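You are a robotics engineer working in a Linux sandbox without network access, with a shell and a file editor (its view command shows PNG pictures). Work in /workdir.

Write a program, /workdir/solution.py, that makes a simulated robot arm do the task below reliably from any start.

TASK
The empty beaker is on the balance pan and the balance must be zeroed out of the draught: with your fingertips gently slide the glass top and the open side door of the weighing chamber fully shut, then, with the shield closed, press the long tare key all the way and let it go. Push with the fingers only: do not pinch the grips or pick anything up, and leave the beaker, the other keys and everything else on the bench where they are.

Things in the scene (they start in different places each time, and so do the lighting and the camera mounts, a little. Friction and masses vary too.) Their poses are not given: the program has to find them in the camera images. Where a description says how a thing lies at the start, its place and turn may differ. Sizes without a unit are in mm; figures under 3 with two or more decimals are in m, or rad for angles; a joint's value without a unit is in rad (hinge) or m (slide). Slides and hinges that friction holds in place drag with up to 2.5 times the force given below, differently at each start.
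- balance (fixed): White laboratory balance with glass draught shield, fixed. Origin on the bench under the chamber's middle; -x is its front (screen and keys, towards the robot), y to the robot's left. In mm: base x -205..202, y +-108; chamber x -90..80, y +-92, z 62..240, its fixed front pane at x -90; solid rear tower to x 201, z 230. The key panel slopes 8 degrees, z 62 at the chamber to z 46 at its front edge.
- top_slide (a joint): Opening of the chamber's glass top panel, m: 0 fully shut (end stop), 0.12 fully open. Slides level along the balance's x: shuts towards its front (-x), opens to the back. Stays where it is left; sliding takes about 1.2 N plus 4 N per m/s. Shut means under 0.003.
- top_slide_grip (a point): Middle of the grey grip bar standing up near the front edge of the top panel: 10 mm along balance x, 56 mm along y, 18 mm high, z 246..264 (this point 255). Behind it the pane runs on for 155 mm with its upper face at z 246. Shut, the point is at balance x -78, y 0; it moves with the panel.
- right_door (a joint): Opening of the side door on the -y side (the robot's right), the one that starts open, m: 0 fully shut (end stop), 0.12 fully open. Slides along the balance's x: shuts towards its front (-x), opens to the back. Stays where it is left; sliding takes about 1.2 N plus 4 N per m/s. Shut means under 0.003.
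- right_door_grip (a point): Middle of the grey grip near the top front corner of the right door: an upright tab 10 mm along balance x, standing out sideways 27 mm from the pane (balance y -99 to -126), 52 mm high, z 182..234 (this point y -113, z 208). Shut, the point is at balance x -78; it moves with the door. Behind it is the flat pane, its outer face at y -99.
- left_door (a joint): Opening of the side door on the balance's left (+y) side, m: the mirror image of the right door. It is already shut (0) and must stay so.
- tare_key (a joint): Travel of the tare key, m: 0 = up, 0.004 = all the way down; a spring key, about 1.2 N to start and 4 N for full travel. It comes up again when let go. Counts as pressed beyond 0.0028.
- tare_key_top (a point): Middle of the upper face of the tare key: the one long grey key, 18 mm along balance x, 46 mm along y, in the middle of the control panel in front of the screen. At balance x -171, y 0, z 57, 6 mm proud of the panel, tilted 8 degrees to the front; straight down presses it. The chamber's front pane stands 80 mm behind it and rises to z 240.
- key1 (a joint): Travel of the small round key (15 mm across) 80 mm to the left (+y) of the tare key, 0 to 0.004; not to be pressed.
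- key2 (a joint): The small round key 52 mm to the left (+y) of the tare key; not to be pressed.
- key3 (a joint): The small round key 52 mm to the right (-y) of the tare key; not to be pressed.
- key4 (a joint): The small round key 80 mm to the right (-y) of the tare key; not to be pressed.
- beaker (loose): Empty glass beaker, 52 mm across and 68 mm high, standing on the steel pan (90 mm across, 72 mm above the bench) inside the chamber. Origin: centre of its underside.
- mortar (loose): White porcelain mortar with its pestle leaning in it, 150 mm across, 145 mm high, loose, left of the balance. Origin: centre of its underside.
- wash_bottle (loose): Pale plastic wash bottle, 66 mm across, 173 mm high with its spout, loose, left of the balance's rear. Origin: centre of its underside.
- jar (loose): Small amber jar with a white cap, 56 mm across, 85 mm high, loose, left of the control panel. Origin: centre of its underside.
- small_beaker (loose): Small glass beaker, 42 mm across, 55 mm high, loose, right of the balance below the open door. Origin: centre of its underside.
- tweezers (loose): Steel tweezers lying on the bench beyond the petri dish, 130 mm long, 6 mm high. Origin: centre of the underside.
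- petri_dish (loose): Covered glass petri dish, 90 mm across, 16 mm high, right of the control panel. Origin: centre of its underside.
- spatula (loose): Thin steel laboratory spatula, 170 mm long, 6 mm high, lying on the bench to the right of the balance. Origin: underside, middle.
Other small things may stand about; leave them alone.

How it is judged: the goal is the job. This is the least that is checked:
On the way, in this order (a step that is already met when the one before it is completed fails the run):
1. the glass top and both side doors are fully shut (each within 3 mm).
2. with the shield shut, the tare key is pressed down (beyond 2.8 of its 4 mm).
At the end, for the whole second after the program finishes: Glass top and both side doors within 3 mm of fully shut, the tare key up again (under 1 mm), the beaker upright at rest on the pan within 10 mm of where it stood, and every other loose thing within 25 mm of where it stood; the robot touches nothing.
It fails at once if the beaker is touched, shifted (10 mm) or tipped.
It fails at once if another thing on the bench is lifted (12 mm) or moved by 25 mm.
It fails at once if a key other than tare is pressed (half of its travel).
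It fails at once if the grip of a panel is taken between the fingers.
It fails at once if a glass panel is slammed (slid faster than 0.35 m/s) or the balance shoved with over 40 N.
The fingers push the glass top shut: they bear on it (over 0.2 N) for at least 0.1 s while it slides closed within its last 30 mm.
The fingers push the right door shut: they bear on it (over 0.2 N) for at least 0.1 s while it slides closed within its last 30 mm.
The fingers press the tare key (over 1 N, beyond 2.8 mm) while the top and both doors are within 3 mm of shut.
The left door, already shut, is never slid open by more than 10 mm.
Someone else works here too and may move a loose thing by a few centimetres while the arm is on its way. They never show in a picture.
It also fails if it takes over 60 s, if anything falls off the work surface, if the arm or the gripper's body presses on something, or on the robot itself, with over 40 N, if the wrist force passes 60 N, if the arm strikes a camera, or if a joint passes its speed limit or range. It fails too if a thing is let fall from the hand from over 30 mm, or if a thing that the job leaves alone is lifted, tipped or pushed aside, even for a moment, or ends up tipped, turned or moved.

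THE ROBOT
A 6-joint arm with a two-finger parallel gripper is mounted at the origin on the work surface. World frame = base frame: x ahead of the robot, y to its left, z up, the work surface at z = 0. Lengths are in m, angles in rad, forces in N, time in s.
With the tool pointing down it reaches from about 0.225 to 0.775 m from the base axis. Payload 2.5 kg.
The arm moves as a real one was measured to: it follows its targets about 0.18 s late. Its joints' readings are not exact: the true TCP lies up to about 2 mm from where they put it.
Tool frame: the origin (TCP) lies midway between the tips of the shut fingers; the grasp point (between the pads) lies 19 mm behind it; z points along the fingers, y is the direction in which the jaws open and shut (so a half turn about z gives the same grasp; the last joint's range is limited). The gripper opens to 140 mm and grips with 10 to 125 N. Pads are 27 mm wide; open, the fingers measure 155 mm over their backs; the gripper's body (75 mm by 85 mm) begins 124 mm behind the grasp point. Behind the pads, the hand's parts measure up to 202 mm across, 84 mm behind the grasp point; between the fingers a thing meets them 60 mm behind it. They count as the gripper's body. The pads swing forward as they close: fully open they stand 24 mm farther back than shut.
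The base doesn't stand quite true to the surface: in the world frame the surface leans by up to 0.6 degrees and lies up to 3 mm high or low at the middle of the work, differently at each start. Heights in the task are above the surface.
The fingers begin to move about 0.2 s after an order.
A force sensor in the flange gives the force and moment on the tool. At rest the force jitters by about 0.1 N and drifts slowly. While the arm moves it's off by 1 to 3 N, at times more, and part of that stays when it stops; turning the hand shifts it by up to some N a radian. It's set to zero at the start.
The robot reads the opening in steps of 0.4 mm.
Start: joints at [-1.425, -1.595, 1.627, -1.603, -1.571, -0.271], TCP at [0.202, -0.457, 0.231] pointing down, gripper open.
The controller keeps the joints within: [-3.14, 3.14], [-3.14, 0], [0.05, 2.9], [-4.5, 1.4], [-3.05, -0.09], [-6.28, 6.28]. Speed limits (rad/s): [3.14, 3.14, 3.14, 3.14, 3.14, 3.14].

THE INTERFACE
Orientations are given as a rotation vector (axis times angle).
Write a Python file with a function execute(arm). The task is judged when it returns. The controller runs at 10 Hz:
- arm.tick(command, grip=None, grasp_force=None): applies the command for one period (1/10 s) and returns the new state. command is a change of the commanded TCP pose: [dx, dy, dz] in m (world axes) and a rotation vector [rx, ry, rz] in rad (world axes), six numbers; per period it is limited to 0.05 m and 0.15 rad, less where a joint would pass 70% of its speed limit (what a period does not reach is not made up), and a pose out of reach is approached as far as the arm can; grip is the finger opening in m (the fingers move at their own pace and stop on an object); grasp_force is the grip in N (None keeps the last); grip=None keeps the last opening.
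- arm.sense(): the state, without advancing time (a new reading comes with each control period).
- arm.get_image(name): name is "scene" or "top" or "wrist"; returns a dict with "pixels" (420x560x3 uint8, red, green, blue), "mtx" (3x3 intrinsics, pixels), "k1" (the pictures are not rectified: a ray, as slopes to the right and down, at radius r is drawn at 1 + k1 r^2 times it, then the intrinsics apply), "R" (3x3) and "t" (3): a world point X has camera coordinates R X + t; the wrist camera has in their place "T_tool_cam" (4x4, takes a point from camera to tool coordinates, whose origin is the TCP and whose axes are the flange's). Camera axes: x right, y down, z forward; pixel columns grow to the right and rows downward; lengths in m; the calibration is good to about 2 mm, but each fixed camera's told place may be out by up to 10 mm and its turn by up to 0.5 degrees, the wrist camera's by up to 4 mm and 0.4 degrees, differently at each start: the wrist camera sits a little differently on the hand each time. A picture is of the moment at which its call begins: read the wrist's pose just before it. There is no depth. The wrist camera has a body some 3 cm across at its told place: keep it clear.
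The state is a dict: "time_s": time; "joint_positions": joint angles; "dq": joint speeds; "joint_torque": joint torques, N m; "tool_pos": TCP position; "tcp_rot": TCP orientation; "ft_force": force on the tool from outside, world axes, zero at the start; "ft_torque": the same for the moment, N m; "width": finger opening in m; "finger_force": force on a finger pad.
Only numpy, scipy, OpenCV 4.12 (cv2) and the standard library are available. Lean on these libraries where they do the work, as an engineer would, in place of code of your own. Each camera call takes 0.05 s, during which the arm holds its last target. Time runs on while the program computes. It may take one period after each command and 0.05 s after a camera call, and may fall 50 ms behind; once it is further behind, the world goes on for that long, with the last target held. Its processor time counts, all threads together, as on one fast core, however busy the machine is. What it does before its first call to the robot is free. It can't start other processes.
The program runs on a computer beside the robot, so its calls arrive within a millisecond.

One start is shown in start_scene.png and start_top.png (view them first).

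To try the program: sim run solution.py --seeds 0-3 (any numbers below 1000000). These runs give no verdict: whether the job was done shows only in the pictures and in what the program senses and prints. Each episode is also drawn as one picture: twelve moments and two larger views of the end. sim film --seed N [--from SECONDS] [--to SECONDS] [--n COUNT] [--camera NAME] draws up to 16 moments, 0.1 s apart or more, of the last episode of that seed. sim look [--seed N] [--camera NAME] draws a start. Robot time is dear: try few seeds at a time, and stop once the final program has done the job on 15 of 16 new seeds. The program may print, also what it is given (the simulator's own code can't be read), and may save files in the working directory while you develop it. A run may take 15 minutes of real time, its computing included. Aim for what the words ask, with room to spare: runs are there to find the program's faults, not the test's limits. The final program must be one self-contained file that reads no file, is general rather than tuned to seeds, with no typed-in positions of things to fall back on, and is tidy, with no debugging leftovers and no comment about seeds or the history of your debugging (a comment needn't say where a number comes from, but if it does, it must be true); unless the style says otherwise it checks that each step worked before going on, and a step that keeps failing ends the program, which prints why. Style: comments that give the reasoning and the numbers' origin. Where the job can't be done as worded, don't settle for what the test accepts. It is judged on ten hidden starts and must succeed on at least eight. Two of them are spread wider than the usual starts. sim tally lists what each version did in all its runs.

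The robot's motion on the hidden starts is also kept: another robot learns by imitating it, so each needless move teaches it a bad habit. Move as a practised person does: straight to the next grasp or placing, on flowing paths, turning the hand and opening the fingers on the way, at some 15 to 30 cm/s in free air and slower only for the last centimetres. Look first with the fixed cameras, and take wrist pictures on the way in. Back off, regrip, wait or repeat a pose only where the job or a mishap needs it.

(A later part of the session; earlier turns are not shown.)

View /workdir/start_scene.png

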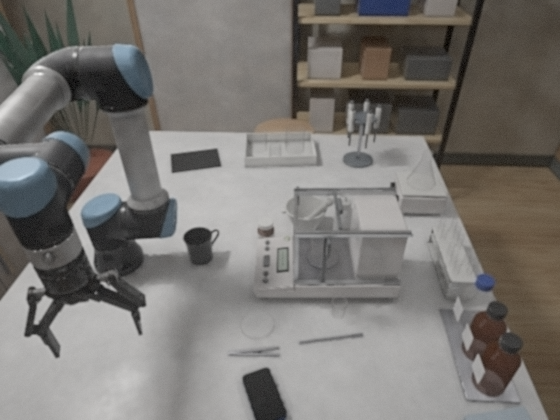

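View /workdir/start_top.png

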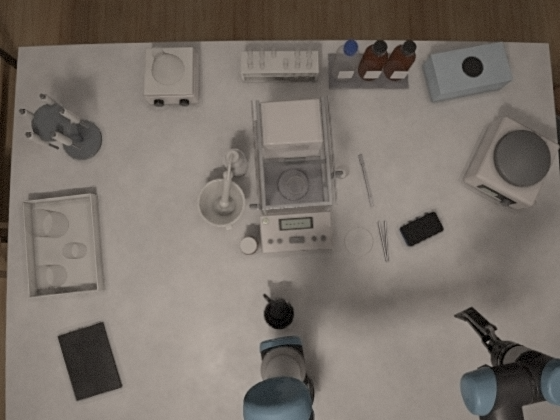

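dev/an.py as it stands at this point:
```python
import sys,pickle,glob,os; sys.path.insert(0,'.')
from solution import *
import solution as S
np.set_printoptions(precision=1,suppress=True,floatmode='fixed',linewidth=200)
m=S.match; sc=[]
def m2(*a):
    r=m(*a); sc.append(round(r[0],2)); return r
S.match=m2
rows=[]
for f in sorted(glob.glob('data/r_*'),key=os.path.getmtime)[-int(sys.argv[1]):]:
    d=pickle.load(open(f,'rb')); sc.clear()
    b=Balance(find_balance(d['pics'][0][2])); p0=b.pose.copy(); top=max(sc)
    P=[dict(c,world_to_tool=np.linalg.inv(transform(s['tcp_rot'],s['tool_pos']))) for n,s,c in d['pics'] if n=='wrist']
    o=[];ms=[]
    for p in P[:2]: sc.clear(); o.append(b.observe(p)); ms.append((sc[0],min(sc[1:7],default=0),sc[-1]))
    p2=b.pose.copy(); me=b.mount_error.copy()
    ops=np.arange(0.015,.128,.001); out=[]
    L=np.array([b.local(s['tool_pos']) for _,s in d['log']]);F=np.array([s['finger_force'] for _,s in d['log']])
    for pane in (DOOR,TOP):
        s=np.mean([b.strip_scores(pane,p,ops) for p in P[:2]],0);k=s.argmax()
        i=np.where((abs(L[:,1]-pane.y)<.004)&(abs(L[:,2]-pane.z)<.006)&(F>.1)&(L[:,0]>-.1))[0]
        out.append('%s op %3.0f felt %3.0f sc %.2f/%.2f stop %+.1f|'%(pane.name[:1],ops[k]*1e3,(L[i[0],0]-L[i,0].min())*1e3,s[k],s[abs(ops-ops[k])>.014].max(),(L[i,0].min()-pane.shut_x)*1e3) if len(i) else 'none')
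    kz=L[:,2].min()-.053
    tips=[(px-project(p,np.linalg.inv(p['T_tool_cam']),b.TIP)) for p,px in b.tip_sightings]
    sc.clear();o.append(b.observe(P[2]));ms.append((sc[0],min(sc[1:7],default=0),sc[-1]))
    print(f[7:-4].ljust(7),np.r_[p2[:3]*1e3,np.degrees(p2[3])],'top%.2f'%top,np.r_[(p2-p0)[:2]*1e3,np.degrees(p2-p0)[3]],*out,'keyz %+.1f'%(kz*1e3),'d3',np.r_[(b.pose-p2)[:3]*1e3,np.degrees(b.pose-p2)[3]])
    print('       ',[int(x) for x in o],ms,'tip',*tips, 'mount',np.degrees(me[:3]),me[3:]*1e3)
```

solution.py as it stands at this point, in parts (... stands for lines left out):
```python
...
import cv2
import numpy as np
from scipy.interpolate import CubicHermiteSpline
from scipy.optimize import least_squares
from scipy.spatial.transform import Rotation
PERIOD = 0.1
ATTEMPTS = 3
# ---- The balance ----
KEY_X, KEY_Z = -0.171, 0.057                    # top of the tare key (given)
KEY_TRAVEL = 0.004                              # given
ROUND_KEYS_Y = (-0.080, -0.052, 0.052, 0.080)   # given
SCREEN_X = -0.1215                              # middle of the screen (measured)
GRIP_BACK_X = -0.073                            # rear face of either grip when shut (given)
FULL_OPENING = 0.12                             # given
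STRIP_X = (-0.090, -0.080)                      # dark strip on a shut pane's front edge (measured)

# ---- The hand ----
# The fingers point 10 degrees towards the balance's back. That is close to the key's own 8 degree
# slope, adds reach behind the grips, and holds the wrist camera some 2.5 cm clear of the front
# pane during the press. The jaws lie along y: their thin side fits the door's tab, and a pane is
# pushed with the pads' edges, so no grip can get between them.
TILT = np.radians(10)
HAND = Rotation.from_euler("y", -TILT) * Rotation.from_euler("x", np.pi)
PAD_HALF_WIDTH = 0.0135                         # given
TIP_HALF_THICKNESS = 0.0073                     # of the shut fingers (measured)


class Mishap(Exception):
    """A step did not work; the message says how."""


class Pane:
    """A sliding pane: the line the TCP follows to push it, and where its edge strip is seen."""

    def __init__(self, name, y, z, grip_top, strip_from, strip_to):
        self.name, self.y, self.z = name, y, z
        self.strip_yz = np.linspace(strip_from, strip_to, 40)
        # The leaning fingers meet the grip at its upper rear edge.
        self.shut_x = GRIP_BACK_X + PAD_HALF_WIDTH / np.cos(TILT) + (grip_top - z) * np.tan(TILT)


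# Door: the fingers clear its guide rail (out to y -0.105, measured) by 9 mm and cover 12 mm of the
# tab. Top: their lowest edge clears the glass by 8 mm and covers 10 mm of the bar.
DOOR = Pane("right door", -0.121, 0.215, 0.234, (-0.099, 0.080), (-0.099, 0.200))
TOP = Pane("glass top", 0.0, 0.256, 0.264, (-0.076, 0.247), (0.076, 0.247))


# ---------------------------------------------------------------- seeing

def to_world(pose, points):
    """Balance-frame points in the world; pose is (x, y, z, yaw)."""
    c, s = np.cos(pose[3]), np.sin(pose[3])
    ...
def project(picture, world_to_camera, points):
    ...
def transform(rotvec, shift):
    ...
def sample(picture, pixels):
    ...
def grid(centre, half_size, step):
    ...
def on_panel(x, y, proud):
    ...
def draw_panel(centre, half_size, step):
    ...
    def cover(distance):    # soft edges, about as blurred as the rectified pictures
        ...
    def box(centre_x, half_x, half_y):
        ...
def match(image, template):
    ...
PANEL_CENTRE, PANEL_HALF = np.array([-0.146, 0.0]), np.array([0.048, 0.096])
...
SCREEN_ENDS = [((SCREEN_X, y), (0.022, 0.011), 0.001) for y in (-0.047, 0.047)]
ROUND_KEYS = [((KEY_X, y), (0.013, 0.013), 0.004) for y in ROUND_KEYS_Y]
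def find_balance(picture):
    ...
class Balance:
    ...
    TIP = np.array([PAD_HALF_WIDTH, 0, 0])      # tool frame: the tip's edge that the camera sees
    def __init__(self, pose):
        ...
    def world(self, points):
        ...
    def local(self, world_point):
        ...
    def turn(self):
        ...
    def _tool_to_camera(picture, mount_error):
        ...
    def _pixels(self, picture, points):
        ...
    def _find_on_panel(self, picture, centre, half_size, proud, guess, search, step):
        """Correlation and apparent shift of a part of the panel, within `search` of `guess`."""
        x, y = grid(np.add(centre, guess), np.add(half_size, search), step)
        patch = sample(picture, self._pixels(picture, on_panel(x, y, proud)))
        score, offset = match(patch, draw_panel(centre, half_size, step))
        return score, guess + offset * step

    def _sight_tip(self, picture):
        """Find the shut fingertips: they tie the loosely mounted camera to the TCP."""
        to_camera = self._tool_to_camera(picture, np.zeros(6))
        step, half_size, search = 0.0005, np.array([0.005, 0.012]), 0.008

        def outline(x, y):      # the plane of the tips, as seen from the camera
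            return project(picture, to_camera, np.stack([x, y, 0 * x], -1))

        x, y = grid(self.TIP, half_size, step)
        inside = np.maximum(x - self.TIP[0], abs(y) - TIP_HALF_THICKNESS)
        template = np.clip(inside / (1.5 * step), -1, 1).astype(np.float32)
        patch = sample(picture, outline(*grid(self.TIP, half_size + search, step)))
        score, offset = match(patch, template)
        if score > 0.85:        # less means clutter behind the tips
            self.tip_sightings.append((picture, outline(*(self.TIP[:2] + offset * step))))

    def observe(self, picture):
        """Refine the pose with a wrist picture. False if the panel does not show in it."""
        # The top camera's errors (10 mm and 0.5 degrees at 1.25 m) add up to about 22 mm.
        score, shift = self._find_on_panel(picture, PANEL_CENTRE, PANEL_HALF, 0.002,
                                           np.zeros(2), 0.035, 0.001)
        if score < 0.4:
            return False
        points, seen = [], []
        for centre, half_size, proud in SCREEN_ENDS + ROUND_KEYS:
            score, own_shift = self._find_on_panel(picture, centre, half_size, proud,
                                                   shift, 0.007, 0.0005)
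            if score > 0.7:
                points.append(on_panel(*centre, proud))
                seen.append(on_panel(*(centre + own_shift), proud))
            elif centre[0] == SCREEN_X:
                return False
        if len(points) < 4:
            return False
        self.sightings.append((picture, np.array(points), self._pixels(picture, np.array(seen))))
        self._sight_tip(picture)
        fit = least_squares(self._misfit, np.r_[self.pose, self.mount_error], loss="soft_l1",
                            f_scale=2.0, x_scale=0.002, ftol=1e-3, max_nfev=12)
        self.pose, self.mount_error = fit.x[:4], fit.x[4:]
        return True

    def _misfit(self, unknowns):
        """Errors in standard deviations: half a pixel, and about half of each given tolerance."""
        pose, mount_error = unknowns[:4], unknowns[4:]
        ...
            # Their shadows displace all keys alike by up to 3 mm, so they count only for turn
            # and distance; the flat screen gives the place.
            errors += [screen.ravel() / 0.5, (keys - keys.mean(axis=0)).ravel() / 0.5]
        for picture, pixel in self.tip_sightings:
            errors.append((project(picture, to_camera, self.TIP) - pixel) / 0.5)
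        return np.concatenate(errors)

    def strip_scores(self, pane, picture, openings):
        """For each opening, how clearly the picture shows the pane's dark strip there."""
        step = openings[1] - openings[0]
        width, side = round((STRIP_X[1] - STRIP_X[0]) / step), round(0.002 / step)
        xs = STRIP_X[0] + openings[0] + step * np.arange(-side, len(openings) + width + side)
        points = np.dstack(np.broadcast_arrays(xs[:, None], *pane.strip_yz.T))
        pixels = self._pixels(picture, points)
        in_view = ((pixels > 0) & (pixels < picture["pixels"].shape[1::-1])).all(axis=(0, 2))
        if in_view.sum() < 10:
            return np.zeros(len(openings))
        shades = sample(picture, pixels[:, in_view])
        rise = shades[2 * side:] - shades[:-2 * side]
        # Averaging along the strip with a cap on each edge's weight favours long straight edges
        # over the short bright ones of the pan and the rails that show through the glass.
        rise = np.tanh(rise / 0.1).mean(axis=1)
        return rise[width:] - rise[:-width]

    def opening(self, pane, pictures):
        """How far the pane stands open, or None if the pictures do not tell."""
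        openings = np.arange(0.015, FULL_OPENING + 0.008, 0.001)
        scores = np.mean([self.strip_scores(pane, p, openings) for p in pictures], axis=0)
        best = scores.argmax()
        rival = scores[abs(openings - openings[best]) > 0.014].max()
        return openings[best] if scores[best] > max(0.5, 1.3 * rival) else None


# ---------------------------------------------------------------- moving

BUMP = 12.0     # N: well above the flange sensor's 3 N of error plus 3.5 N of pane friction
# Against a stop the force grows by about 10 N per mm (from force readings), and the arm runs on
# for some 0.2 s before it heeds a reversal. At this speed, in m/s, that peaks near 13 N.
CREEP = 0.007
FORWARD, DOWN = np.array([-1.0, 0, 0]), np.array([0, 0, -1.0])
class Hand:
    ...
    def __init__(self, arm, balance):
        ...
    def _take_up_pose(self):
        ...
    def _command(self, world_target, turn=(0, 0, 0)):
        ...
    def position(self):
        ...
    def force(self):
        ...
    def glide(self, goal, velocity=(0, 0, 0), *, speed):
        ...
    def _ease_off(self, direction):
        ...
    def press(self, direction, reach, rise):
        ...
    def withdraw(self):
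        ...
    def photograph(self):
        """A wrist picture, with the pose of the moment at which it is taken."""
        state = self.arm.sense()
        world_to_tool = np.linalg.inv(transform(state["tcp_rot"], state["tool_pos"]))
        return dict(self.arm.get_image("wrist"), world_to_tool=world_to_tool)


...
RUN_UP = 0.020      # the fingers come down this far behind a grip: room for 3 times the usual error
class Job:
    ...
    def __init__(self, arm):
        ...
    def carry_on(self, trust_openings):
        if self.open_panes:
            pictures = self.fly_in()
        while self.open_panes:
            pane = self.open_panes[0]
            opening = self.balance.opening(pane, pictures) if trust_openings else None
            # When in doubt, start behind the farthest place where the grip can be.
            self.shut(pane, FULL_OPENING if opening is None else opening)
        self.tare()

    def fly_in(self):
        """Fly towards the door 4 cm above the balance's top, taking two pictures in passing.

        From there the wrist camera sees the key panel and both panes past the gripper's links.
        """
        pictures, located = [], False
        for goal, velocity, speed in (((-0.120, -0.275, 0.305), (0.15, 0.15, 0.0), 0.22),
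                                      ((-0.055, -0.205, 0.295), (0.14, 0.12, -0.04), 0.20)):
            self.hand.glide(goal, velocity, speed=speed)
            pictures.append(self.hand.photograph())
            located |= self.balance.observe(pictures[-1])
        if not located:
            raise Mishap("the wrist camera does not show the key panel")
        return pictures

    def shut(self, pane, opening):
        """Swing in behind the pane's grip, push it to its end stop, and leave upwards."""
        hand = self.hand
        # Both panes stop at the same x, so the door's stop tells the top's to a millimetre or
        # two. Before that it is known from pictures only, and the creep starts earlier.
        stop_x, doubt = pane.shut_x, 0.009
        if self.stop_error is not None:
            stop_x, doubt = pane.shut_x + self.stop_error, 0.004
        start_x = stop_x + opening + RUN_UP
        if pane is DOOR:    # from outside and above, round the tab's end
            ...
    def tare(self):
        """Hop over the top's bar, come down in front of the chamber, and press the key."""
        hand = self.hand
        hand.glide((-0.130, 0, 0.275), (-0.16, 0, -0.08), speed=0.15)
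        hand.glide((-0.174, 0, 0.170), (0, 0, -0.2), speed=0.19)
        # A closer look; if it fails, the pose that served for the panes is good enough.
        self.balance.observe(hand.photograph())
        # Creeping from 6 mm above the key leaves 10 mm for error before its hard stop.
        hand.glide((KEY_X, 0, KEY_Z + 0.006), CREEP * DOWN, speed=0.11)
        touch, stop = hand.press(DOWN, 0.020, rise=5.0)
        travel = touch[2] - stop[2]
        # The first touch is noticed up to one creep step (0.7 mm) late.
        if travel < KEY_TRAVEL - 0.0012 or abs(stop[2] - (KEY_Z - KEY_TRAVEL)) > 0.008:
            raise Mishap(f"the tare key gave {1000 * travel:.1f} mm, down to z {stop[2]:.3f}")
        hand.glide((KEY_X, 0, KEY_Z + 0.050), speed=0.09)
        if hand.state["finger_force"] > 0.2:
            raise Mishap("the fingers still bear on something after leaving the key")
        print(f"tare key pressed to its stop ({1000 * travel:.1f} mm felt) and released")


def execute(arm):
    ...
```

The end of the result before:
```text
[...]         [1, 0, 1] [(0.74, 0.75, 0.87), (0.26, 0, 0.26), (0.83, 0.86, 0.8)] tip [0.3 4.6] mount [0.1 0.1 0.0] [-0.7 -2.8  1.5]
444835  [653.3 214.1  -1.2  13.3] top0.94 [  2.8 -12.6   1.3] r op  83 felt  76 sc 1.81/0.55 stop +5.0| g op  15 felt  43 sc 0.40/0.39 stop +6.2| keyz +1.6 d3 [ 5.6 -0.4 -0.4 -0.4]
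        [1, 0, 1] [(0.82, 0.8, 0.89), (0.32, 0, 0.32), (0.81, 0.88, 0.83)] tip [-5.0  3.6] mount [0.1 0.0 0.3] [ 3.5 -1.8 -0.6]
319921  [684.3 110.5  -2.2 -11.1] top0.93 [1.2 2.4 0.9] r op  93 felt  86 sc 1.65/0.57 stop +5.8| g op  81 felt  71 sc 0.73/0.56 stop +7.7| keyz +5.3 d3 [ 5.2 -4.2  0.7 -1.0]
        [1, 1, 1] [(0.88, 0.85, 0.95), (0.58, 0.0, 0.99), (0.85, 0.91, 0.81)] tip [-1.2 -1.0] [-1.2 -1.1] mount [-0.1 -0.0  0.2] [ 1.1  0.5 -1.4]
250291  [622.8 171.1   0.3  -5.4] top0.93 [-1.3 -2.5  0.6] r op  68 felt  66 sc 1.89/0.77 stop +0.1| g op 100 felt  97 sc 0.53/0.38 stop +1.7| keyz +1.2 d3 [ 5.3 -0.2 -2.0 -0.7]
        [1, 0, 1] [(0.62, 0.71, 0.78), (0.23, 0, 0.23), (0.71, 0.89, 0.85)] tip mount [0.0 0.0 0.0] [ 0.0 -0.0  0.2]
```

```bash
cd /workdir; cat > dev/show.py <<'E'
import sys,pickle,cv2,numpy as np
rows=[]
for t in sys.argv[1:]:
    d=pickle.load(open(f'data/r_{t}.pkl','rb'))
    W=[c for n,s,c in d['pics'] if n=='wrist']; print(W[0]['mtx'].ravel().round(2),W[0]['k1'],W[0]['T_tool_cam'][0])
    rows.append(np.hstack([c['pixels'][...,::-1] for c in W[:3]]))
cv2.imwrite('pics/a.png',np.vstack(rows))
E
python3 dev/show.py 49290 192985 444835 250291
```

View /workdir/pics/a.png

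```text
[308.45   0.   274.93   0.   308.45 210.82   0.     0.     1.  ] -0.022029219958698998 [ 5.39318013e-04 -9.78229176e-01 -2.07526837e-01  6.90265422e-02]
[308.45   0.   274.93   0.   308.45 210.82   0.     0.     1.  ] -0.022029219958698998 [ 5.39318013e-04 -9.78229176e-01 -2.07526837e-01  6.90303343e-02]
[308.45   0.   274.93   0.   308.45 210.82   0.     0.     1.  ] -0.022029219958698998 [ 5.39318013e-04 -9.78229176e-01 -2.07526837e-01  6.90304285e-02]
[308.45   0.   274.93   0.   308.45 210.82   0.     0.     1.  ] -0.022029219958698998 [ 5.39318013e-04 -9.78229176e-01 -2.07526837e-01  6.90264473e-02]
```

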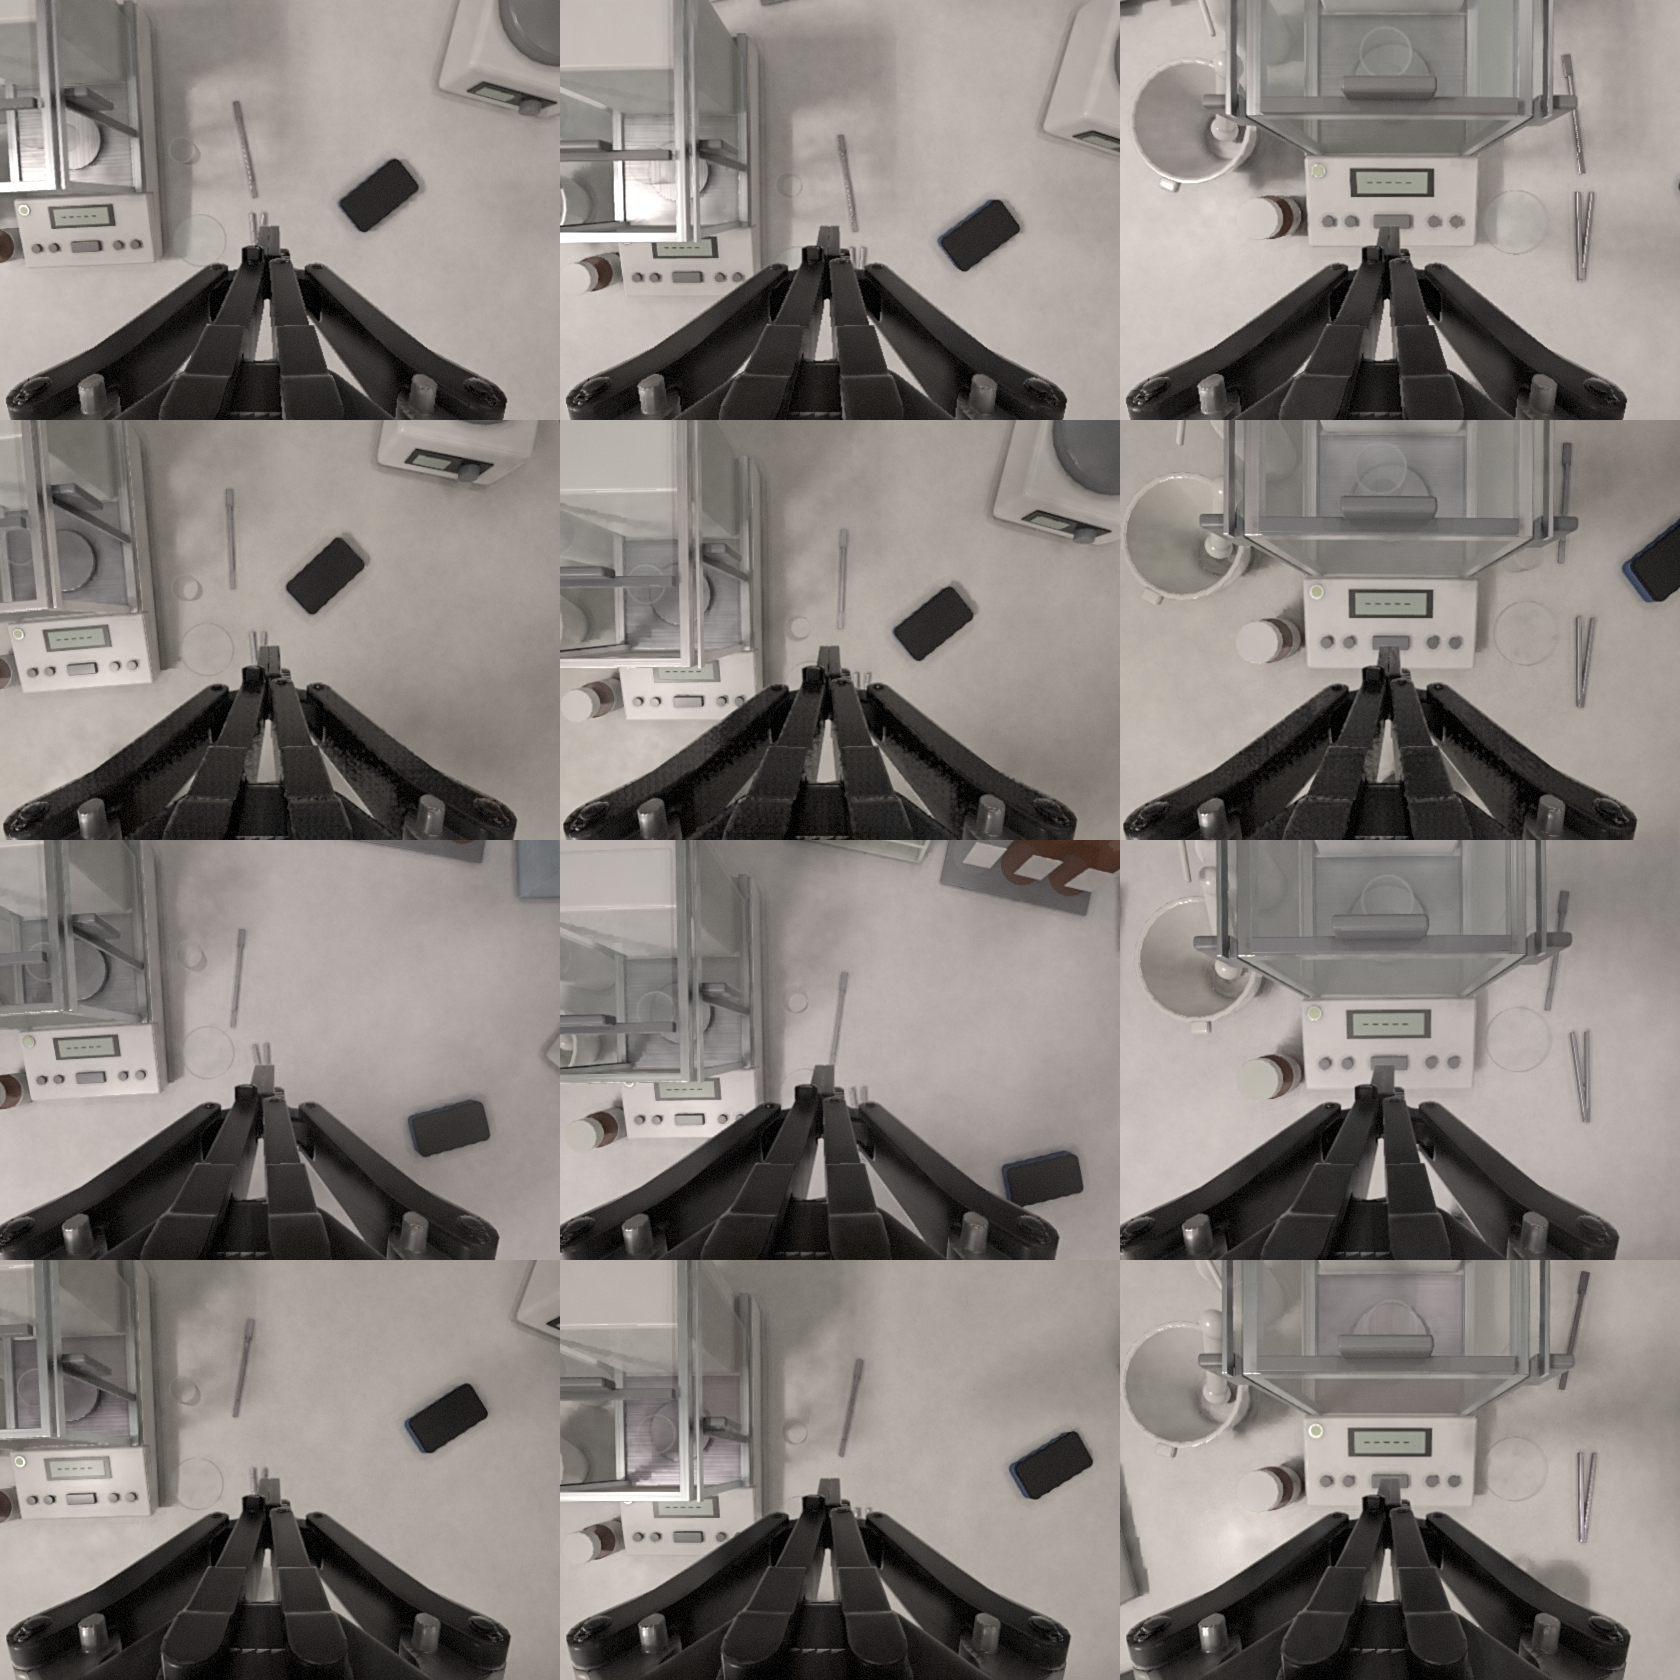

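```bash
cd /workdir; cat > dev/cal.py <<'E'
import sys,pickle,glob,os; sys.path.insert(0,'.')
from solution import *
np.set_printoptions(precision=2,suppress=True,floatmode='fixed',linewidth=200)
B=[]
for f in sorted(glob.glob('data/r_*'),key=os.path.getmtime):
    d=pickle.load(open(f,'rb'));b=Balance(d['pose'].copy())
    P=[dict(c,world_to_tool=np.linalg.inv(transform(s['tcp_rot'],s['tool_pos']))) for n,s,c in d['pics'] if n=='wrist']
    for p in P[::-1]: b.observe(p)
    B.append(b)
    def res(u):
        r=b._misfit(u); r[3]*=.05; return r
    r=least_squares(res,np.r_[b.pose,b.mount_error],x_scale=.002)
    print(f,len(b.sightings),np.degrees(r.x[4:7]),r.x[7:]*1e3,r.x[2]*1e3,'rms',np.sqrt((r.fun[7:]**2).mean()).round(2))
    print('     ',r.fun[7:].round(1))
    # symmetry of the gripper in the picture
    g=cv2.cvtColor(P[1]['pixels'],cv2.COLOR_RGB2GRAY).astype('f4')
    def edge(u):
        col=cv2.GaussianBlur(g,(0,0),1)[250:400,u]; return 250+np.argmin(np.diff(col))
E
python3 dev/cal.py
```

```text
data/r_256280.pkl 3 [0.13 0.41 1.24] [ 0.06 -0.40 -2.44] -3.7300295824686116 rms 0.85
      [ 0.10 -0.00  0.00  0.80 -0.30  0.70  2.40  0.50 -1.80 -1.40 -0.30  0.30 -0.50 -0.60 -1.70 -0.20 -0.40 -0.30  1.10  0.00  0.10  0.60 -0.80 -0.20  2.30 -0.40  0.40  0.10  0.50 -0.40  0.60 -0.20 -0.00
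  0.50 -1.00  0.20]
data/r_49290.pkl 3 [0.17 0.28 0.84] [ 0.04 -0.48 -3.04] -4.691497097947408 rms 0.78
      [ 0.40  0.80  0.80  0.10  1.60 -1.60  0.50 -0.00 -0.90  1.10 -1.20  0.50 -1.10 -0.10 -1.90 -0.80  0.10  0.70  0.00  0.20 -0.70 -0.30  0.50 -0.60  1.80  0.20  0.10 -0.50 -0.40  0.60 -0.00  0.10  0.30
 -0.20  0.10 -0.50]
data/r_192985.pkl 3 [0.21 0.39 1.26] [-1.49 -2.44 -0.35] -0.5823020604629139 rms 0.56
      [ 0.70 -0.00 -0.30  0.30  0.50 -0.30  0.20  0.10 -0.10 -0.10 -0.60  0.30  0.10  0.00 -1.50 -0.40  0.20 -0.60 -0.20  0.10  0.40 -0.10 -0.40  0.60  1.30  0.20 -0.10 -0.30 -0.90  0.60 -0.90  0.70  0.60
 -0.40  1.20 -0.80 -0.10 -0.20]
data/r_444835.pkl 3 [0.17 0.16 1.26] [ 3.21 -1.83 -1.25] -2.200497370327592 rms 0.49
      [ 0.90  0.00 -0.40  0.40  0.30 -0.00 -0.20 -0.30  0.30 -0.50 -0.40  0.90  0.30 -0.30 -1.60 -0.30 -0.20 -0.10 -0.30  0.20  0.40 -0.20  0.10  0.10  1.30  0.00 -0.50 -0.10 -0.00  0.50  0.10  0.30  0.30
 -0.50 -0.30 -0.30  0.30 -0.20]
data/r_319921.pkl 4 [0.16 0.05 1.40] [ 0.87  1.52 -1.30] -1.97388316018851 rms 0.55
      [ 1.10  0.20 -0.90  0.70 -0.20  0.40  0.10 -0.00 -0.10 -0.20  0.20 -0.20  0.20 -0.20 -1.80 -0.40 -0.10 -0.10 -0.20 -0.10  0.10  0.20  0.20  0.10  1.60 -0.40 -0.60 -0.80  0.60 -0.30 -0.30  0.20 -0.30
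  0.10  1.50  0.20 -0.70  0.20  0.50 -0.10  0.50 -0.20 -0.40  0.30 -0.50  0.00  0.00  0.20  0.00 -0.00]
data/r_250291.pkl 3 [0.06 0.13 0.92] [ 0.02 -0.05 -1.72] -2.6892683681395146 rms 0.53
      [ 1.10 -0.30 -0.20  0.40  0.10  0.10  0.50  0.50  0.20 -0.60 -0.80 -0.00  0.20 -0.20 -1.50  0.10  0.00 -0.30 -0.90  0.20  0.70  0.00  0.10  0.00  0.10  0.00 -0.10 -0.10 -1.20 -0.10 -0.50 -0.00  0.30
  0.10  1.40  0.00]
```

```bash
cd /workdir; cat > dev/cal.py <<'E'
import sys,pickle,glob,os; sys.path.insert(0,'.')
from solution import *
np.set_printoptions(precision=2,suppress=True,floatmode='fixed',linewidth=200)
def go(f,pose,W):
    b=Balance(pose)
    P=[dict(c,world_to_tool=np.linalg.inv(transform(s['tcp_rot'],s['tool_pos']))) for s,c in W]
    for p in P[::-1]: b.observe(p)
    for p in P: p['w0']=p['world_to_tool']
    def res(u):
        for p in P: p['world_to_tool']=transform([0,0,-u[10]],[0,0,0])@p['w0']
        return b._misfit(u[:10])
    r=least_squares(res,np.r_[b.pose,b.mount_error,0],x_scale=.002)
    print(f,len(b.sightings),'twist %.2f'%np.degrees(r.x[10]),np.degrees(r.x[4:7]),r.x[7:10]*1e3,'z %.1f'%(r.x[2]*1e3),'rms',np.sqrt((r.fun[7:]**2).mean()).round(2),'q6',[s['joint_positions'][5].round(2) for s,c in W],[s['dq'][5].round(2) for s,c in W])
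d=pickle.load(open('data/f0.pkl','rb'));go('static',np.array([.706,.025,0,-.2]),[d['L'][i] for i in (0,4,5)])
for f in sorted(glob.glob('data/r_*'),key=os.path.getmtime):
    d=pickle.load(open(f,'rb'));go(f,d['pose'].copy(),[(s,c) for n,s,c in d['pics'] if n=='wrist'])
E
python3 dev/cal.py
```

```text
static 3 twist 0.86 [0.19 0.12 0.03] [-0.65 -2.54 -2.33] z -3.8 rms 0.6 q6 [np.float64(-0.41), np.float64(0.09), np.float64(0.09)] [np.float64(-0.0), np.float64(0.0), np.float64(-0.0)]
data/r_256280.pkl 3 twist 1.07 [0.18 0.57 0.12] [-0.03 -0.45 -2.37] z -3.6 rms 0.88 q6 [np.float64(-0.79), np.float64(-0.64), np.float64(-0.32), np.float64(-0.3)] [np.float64(0.16), np.float64(0.32), np.float64(-0.03), np.float64(-0.0)]
data/r_49290.pkl 3 twist 0.72 [0.21 0.39 0.08] [-0.04 -0.52 -3.00] z -4.6 rms 0.8 q6 [np.float64(-0.49), np.float64(-0.37), np.float64(0.06), np.float64(0.07)] [np.float64(0.25), np.float64(0.31), np.float64(0.01), np.float64(-0.0)]
data/r_192985.pkl 3 twist 1.07 [0.27 0.55 0.14] [-2.28 -2.29 -0.28] z -0.4 rms 0.6 q6 [np.float64(-0.64), np.float64(-0.5), np.float64(-0.1), np.float64(-0.07)] [np.float64(0.18), np.float64(0.24), np.float64(-0.01), np.float64(-0.0)]
data/r_444835.pkl 3 twist 1.21 [0.20 0.33 0.05] [ 2.32 -1.91 -1.18] z -2.0 rms 0.5 q6 [np.float64(-0.66), np.float64(-0.52), np.float64(-0.17), np.float64(-0.16)] [np.float64(0.27), np.float64(0.23), np.float64(-0.01), np.float64(0.0)]
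data/r_319921.pkl 4 twist 1.33 [0.19 0.25 0.05] [-0.09  1.51 -1.20] z -1.8 rms 0.56 q6 [np.float64(-0.41), np.float64(-0.24), np.float64(0.23), np.float64(0.25)] [np.float64(0.33), np.float64(0.29), np.float64(0.02), np.float64(-0.0)]
data/r_250291.pkl 3 twist 0.86 [0.08 0.26 0.06] [-0.02 -0.09 -1.66] z -2.6 rms 0.55 q6 [np.float64(-0.48), np.float64(-0.28), np.float64(0.24), np.float64(0.25)] [np.float64(0.39), np.float64(0.32), np.float64(0.02), np.float64(-0.0)]
```

```bash
cd /workdir; cat > dev/st.py <<'E'
import sys,pickle,glob,os; sys.path.insert(0,'.')
from solution import *
np.set_printoptions(precision=1,suppress=True,floatmode='fixed',linewidth=200)
rows=[]
for f in sorted(glob.glob('data/r_*'),key=os.path.getmtime):
    d=pickle.load(open(f,'rb'));b=Balance(d['pose'].copy());b.mount_error=d['mount']
    P=[dict(c,world_to_tool=np.linalg.inv(transform(s['tcp_rot'],s['tool_pos']))) for n,s,c in d['pics'] if n=='wrist']
    x,y=grid((-.02,-.02),(.08,.07),.0005);x=x[::-1];y=y[:,::-1]
    rows.append(np.vstack([cv2.remap(p['pixels'][...,::-1],b._pixels(p,np.dstack([x,y,0*x+.247])).astype('f4'),None,cv2.INTER_LINEAR) for p in P[:2]]))
    o=[]
    for p in P[:3]:
        tc=np.linalg.inv(p['T_tool_cam']);step=.0005;hs=np.array([.004,.0098])
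        ol=lambda x,y:project(p,tc,np.stack([x,y,0*x],-1))
        x,y=grid(b.TIP+[-.001,0,0],hs,step);t=np.clip(np.maximum(x-b.TIP[0],abs(y)-.0073)/(1.5*step),-1,1).astype('f4')
        s,off=match(sample(p,ol(*grid(b.TIP+[-.001,0,0],hs+.008,step))),t);o+=['%.2f'%s,off*.5]
    print(*o)
cv2.imwrite('pics/a.png',np.hstack(rows))
E
python3 dev/st.py
```

View /workdir/pics/a.png

```text
0.88 [-1.4 -1.1] 0.93 [-1.3 -0.7] 0.79 [ 7.6 -3.2]
0.91 [-3.4  0.3] 0.98 [-3.2  0.1] 0.84 [-3.5  0.2]
0.91 [-3.4  0.4] 0.98 [-3.3 -0.1] 0.84 [-3.4  0.0]
0.92 [-2.7 -3.7] 0.96 [-2.6 -3.8] 0.92 [-2.6 -3.5]
0.96 [ 0.8 -1.0] 0.99 [ 0.9 -0.9] 0.92 [ 0.6 -0.5]
0.86 [2.5 0.6] 0.99 [2.7 0.3] 0.91 [1.5 0.2]
```

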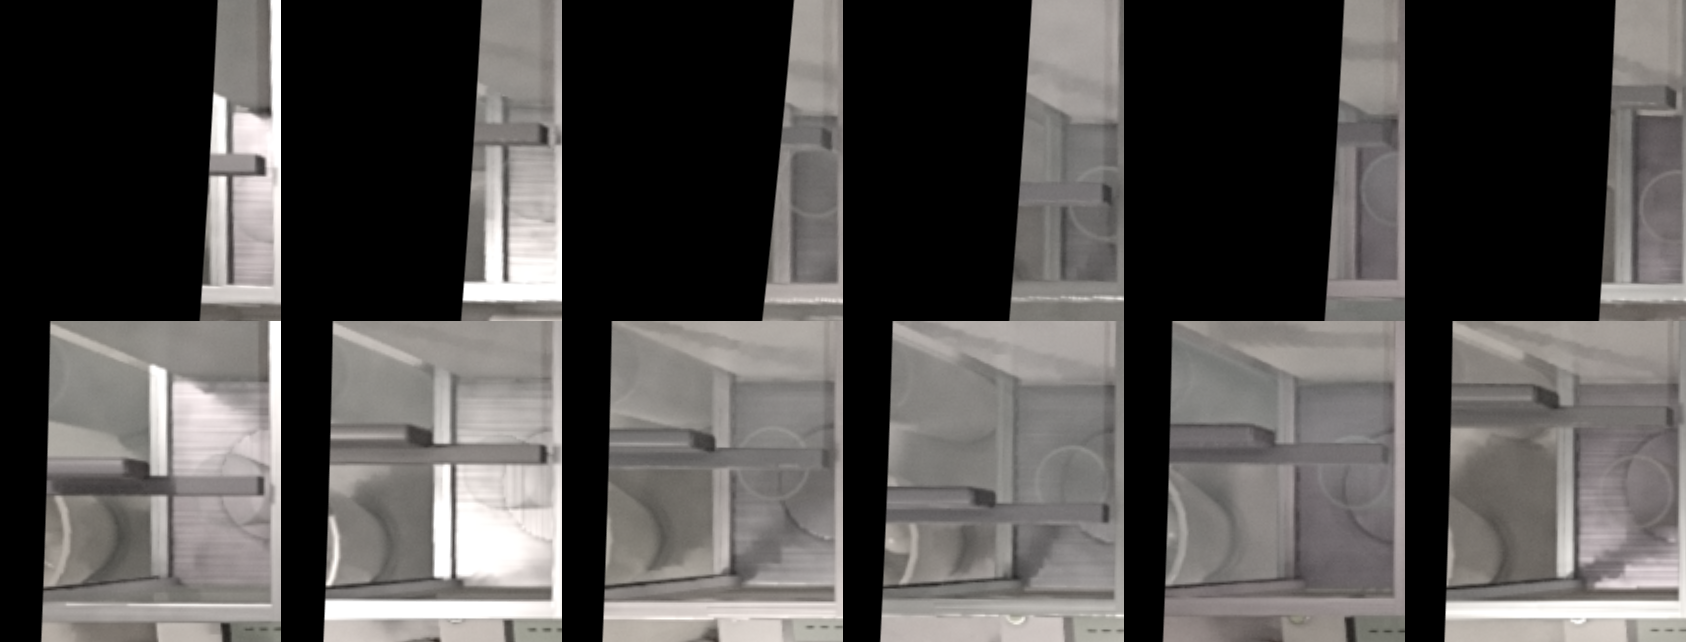

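```bash
cd /workdir; python3 - <<'E'
s=open('solution.py').read()
def rep(a,b):
    global s
    assert s.count(a)==1,a
    s=s.replace(a,b)
rep('''STRIP_X = (-0.090, -0.080)                      # dark strip on a shut pane's front edge (measured)
''','''STRIP_FRONT, STRIP_BACK = -0.090, -0.080        # grey strip along a shut pane's edge (measured)
''')
rep('''TIP_HALF_THICKNESS = 0.0073                     # of the shut fingers (measured)
''','''TIP_HALF_THICKNESS = 0.0073                     # of the shut fingers (measured)
# Wrist pictures from different places agree only if the hand is turned 1.0 +- 0.2 degrees further
# about its own axis than the arm reads (fitted on six starts). Ignored, it puts the stops 4 mm out.
HAND_TWIST = np.radians(1.0)
''')
rep('''and where its edge strip is seen."""

    def __init__(self, name, y, z, grip_top, strip_from, strip_to):
        self.name, self.y, self.z = name, y, z
        self.strip_yz = np.linspace(strip_from, strip_to, 40)
''','''and straight edges that show it."""

    def __init__(self, name, y, z, grip_top, edges):
        self.name, self.y, self.z = name, y, z
        self.edges = [np.linspace((x, *start), (x, *end), 48) for x, start, end in edges]
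''')
rep('''DOOR = Pane("right door", -0.121, 0.215, 0.234, (-0.099, 0.080), (-0.099, 0.200))
TOP = Pane("glass top", 0.0, 0.256, 0.264, (-0.076, 0.247), (0.076, 0.247))
''','''# An edge is (x when shut, (y, z) of one end, (y, z) of the other): both sides of the strip where the
# grip does not hide them, and the rear edge of the top's bar.
DOOR = Pane("right door", y=-0.121, z=0.215, grip_top=0.234,
            edges=[(STRIP_FRONT, (-0.099, 0.080), (-0.099, 0.200)),
                   (STRIP_BACK, (-0.099, 0.080), (-0.099, 0.150))])
TOP = Pane("glass top", y=0.0, z=0.256, grip_top=0.264,
           edges=[(STRIP_FRONT, (-0.076, 0.247), (0.076, 0.247)),
                  (STRIP_BACK, (-0.076, 0.247), (-0.032, 0.247)),
                  (GRIP_BACK_X, (-0.025, 0.264), (0.025, 0.264))])
''')
i=s.index('    def _sight_tip');j=s.index('    def observe')
s=s[:i]+'''    def sight_tip(self, picture):
        """Find the shut fingertips: they tie the loosely mounted camera to the TCP."""
        to_camera = self._tool_to_camera(picture, np.zeros(6))
        # The window hugs the tips, so that things on the bench behind them hardly count. The
        # search covers the mount's 4 mm and 0.4 degrees.
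        centre, half_size = self.TIP - (0.001, 0, 0), np.array([0.004, 0.010])
        step, search = 0.0005, 0.007

        def pixels(x, y):
            return project(picture, to_camera, np.stack([x, y, 0 * x], -1))

        x, y = grid(centre, half_size, step)
        outside = np.maximum(x - self.TIP[0], abs(y) - TIP_HALF_THICKNESS)
        template = np.clip(outside / (1.5 * step), -1, 1).astype(np.float32)
        patch = sample(picture, pixels(*grid(centre, half_size + search, step)))
        score, offset = match(patch, template)
        if score > 0.88:
            self.tip_sightings.append((picture, pixels(*(self.TIP[:2] + offset * step))))

'''+s[j:]
rep('''    def observe(self, picture):
        """Refine the pose with a wrist picture. False if the panel does not show in it."""''','''    def sight_panel(self, picture):
        """Find the panel's landmarks in a wrist picture. False if too few of them show."""''')
rep('''        self._sight_tip(picture)
        fit =''','''        return True

    def refine(self):
        """Fit the balance's pose and the camera's mount to all sightings so far."""
        fit =''')
rep('''fit.x[:4], fit.x[4:]
        return True
''','''fit.x[:4], fit.x[4:]
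''')
i=s.index('    def strip_scores');j=s.index('# ---------------------------------------------------------------- moving')
s=s[:i]+'''    def _edge_scores(self, edge, picture, openings):
        """For each opening, how clearly (0 to 1) the picture shows a pane's edge there."""
        sides = []
        for side in (-0.0015, 0.0015):
            pixels = self._pixels(picture, edge + np.outer(openings + side, (1, 0, 0))[:, None])
            sides.append(sample(picture, pixels))
        in_view = ((pixels > 0) & (pixels < picture["pixels"].shape[1::-1])).all(axis=(0, 2))
        if not in_view.any():
            return np.zeros(len(openings))
        # The strip may be lighter or darker than what lies behind it, so the sign is dropped.
        # Capping the contrast favours long edges over the short bright ones of pan and rails.
        contrast = cv2.blur((sides[1] - sides[0])[:, in_view], (7, 1))
        return np.tanh(abs(contrast) / 0.1).mean(axis=1)

    def opening_scores(self, pane, picture, openings):
        # A product, since the tower's foot or a shadow can pass for one edge but not for all.
        scores = [self._edge_scores(edge, picture, openings) + 0.1 for edge in pane.edges]
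        return np.prod(scores, axis=0) ** (1 / len(scores))

    def opening(self, pane, picture):
        """How far the pane stands open, or None if the picture does not tell."""
        openings = np.arange(0.020, FULL_OPENING + 0.008, 0.001)
        scores = self.opening_scores(pane, picture, openings)
        best = scores.argmax()
        rival = scores[abs(openings - openings[best]) > 0.012].max()
        return openings[best] if scores[best] > 1.2 * rival else None


'''+s[j:]
rep('''        world_to_tool = np.linalg.inv(transform(state["tcp_rot"], state["tool_pos"]))
        return dict(self.arm.get_image("wrist"), world_to_tool=world_to_tool)''','''        picture = self.arm.get_image("wrist")
        tool = transform(state["tcp_rot"], state["tool_pos"]) @ transform((0, 0, HAND_TWIST), 0)
        return dict(picture, world_to_tool=np.linalg.inv(tool))''')
i=s.index('    def fly_in');j=s.index('    def shut(')
s=s[:i]+'''    def fly_in(self):
        """Fly towards the door above the balance's height, taking two pictures in passing.

        The first is taken ahead of the chamber, which would later hide the screen. The second,
        nearer in, has the top's strip in view as well as the door's. Returns both.
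        """
        hand, balance = self.hand, self.balance
        hand.glide((-0.130, -0.268, 0.305), (0.16, 0.15, 0.0), speed=0.22)
        far = hand.photograph()
        if not balance.sight_panel(far):
            raise Mishap("the wrist camera does not show the key panel")
        balance.sight_tip(far)
        balance.refine()
        hand.glide((-0.050, -0.195, 0.295), (0.15, 0.11, -0.05), speed=0.21)
        near = hand.photograph()
        balance.sight_tip(near)
        balance.refine()
        return far, near

'''+s[j:]
rep('''            pictures = self.fly_in()
''','''            pictures = dict(zip((DOOR, TOP), self.fly_in()))
''')
rep("opening(pane, pictures) if","opening(pane, pictures[pane]) if")
rep('''        self.balance.observe(hand.photograph())
''','''        if self.balance.sight_panel(hand.photograph()):
            self.balance.refine()
''')
open('solution.py','w').write(s)

s=open('dev/an.py').read()
rep("world_to_tool=np.linalg.inv(transform(s['tcp_rot'],s['tool_pos']))","world_to_tool=np.linalg.inv(transform(s['tcp_rot'],s['tool_pos'])@transform((0,0,HAND_TWIST),0))")
rep("    for p in P[:2]: sc.clear(); o.append(b.observe(p)); ms.append((sc[0],min(sc[1:7],default=0),sc[-1]))","    sc.clear();o.append(b.sight_panel(P[0]));b.sight_tip(P[0]);b.refine();b.sight_tip(P[1]);b.refine();ms.append(list(sc))")
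rep("np.arange(0.015,","np.arange(0.02,")
rep("s=np.mean([b.strip_scores(pane,p,ops) for p in P[:2]],0)","s=b.opening_scores(pane,P[int(pane is TOP)],ops)")
rep(">.014]",">.012]")
rep("o.append(b.observe(P[2]));ms.append((sc[0],min(sc[1:7],default=0),sc[-1]))","o.append(b.sight_panel(P[2]));b.refine();ms.append(list(sc))")
rep("'tip',*tips, ","")
rep("(abs(L[:,1]-pane.y)<.004)","(abs(L[:,1]-pane.y)<.009)")
open('dev/an.py','w').write(s)
E
python3 dev/an.py 6
```

```text
256280  [682.3  26.7  -1.1   2.4] top0.92 [-1.0  6.8 -0.6] r op  95 felt  92 sc 1.10/0.67 stop -1.5| g op  64 felt  62 sc 1.07/0.63 stop -1.6| keyz -1.3 d3 [ 1.1 -2.8 -0.9 -0.1]
        [1, 1] [[0.89, 0.96, 0.93, 0.86, 0.85, 0.84, 0.82, 0.88, 0.93], [0.83, 0.98, 0.94, 0.89, 0.86, 0.86, 0.84]] mount [ 0.0 -0.0 -0.0] [ 1.0 -1.1 -0.6]
49290   [707.8  24.6  -0.8 -11.9] top0.96 [-8.0 -3.3  0.1] r op  85 felt  79 sc 1.08/0.62 stop -1.6| g op  78 felt  73 sc 1.07/0.62 stop -1.6| keyz +0.3 d3 [-1.2 -0.1 -2.2  0.1]
        [1, 1] [[0.83, 0.96, 0.96, 0.82, 0.84, 0.82, 0.81, 0.91, 0.98], [0.84, 0.98, 0.98, 0.91, 0.92, 0.87, 0.87]] mount [ 0.1 -0.1 -0.0] [ 0.0 -2.8 -0.4]
192985  [645.7 -49.1   2.8 -13.5] top0.94 [-5.8  0.8  1.5] r op 105 felt 102 sc 1.08/0.61 stop -0.1| g op  78 felt  76 sc 0.94/0.59 stop +0.9| keyz +0.0 d3 [ 1.0 -1.5 -2.3 -0.5]
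        [1, 1] [[0.79, 0.89, 0.95, 0.75, 0.74, 0.76, 0.8, 0.91, 0.98], [0.83, 0.97, 0.98, 0.93, 0.91, 0.89, 0.86]] mount [0.1 0.2 0.0] [-0.8 -2.6  1.8]
444835  [657.1 214.6  -0.6  13.1] top0.94 [  6.7 -12.1   1.1] r op  82 felt  76 sc 1.04/0.54 stop +1.6| g op  51 felt  43 sc 0.90/0.65 stop +2.3| keyz +1.0 d3 [ 1.7 -1.2 -0.7 -0.3]
        [1, 1] [[0.86, 0.95, 0.97, 0.8, 0.82, 0.83, 0.81, 0.92, 0.96], [0.8, 0.98, 0.98, 0.92, 0.93, 0.91, 0.89]] mount [ 0.1  0.1 -0.0] [ 3.4 -2.2 -0.2]
319921  [688.0 108.8  -1.4 -11.9] top0.93 [4.9 0.7 0.1] r op  92 felt  86 sc 1.06/0.49 stop +3.5| g op  80 felt  71 sc 1.02/0.54 stop +3.7| keyz +4.5 d3 [ 1.5 -2.8  0.2 -0.3]
        [1, 1] [[0.9, 0.97, 0.95, 0.9, 0.88, 0.86, 0.85, 0.96, 0.99], [0.85, 0.98, 0.98, 0.92, 0.91, 0.94, 0.94]] mount [-0.0 -0.0 -0.0] [ 1.1  0.7 -0.9]
250291  [625.0 169.4   1.0  -6.4] top0.93 [ 0.9 -4.2 -0.4] r op  67 felt  66 sc 1.08/0.63 stop -0.3| g op  98 felt  97 sc 0.88/0.67 stop -0.6| keyz +0.5 d3 [-0.1  1.5 -2.3  0.0]
        [1, 1] [[0.63, 0.85, 0.94, 0.77, 0.78, 0.71, 0.77, 0.86, 0.99], [0.71, 0.98, 0.97, 0.95, 0.91, 0.92, 0.89]] mount [-0.1  0.0  0.0] [-0.5  2.2  0.6]
```

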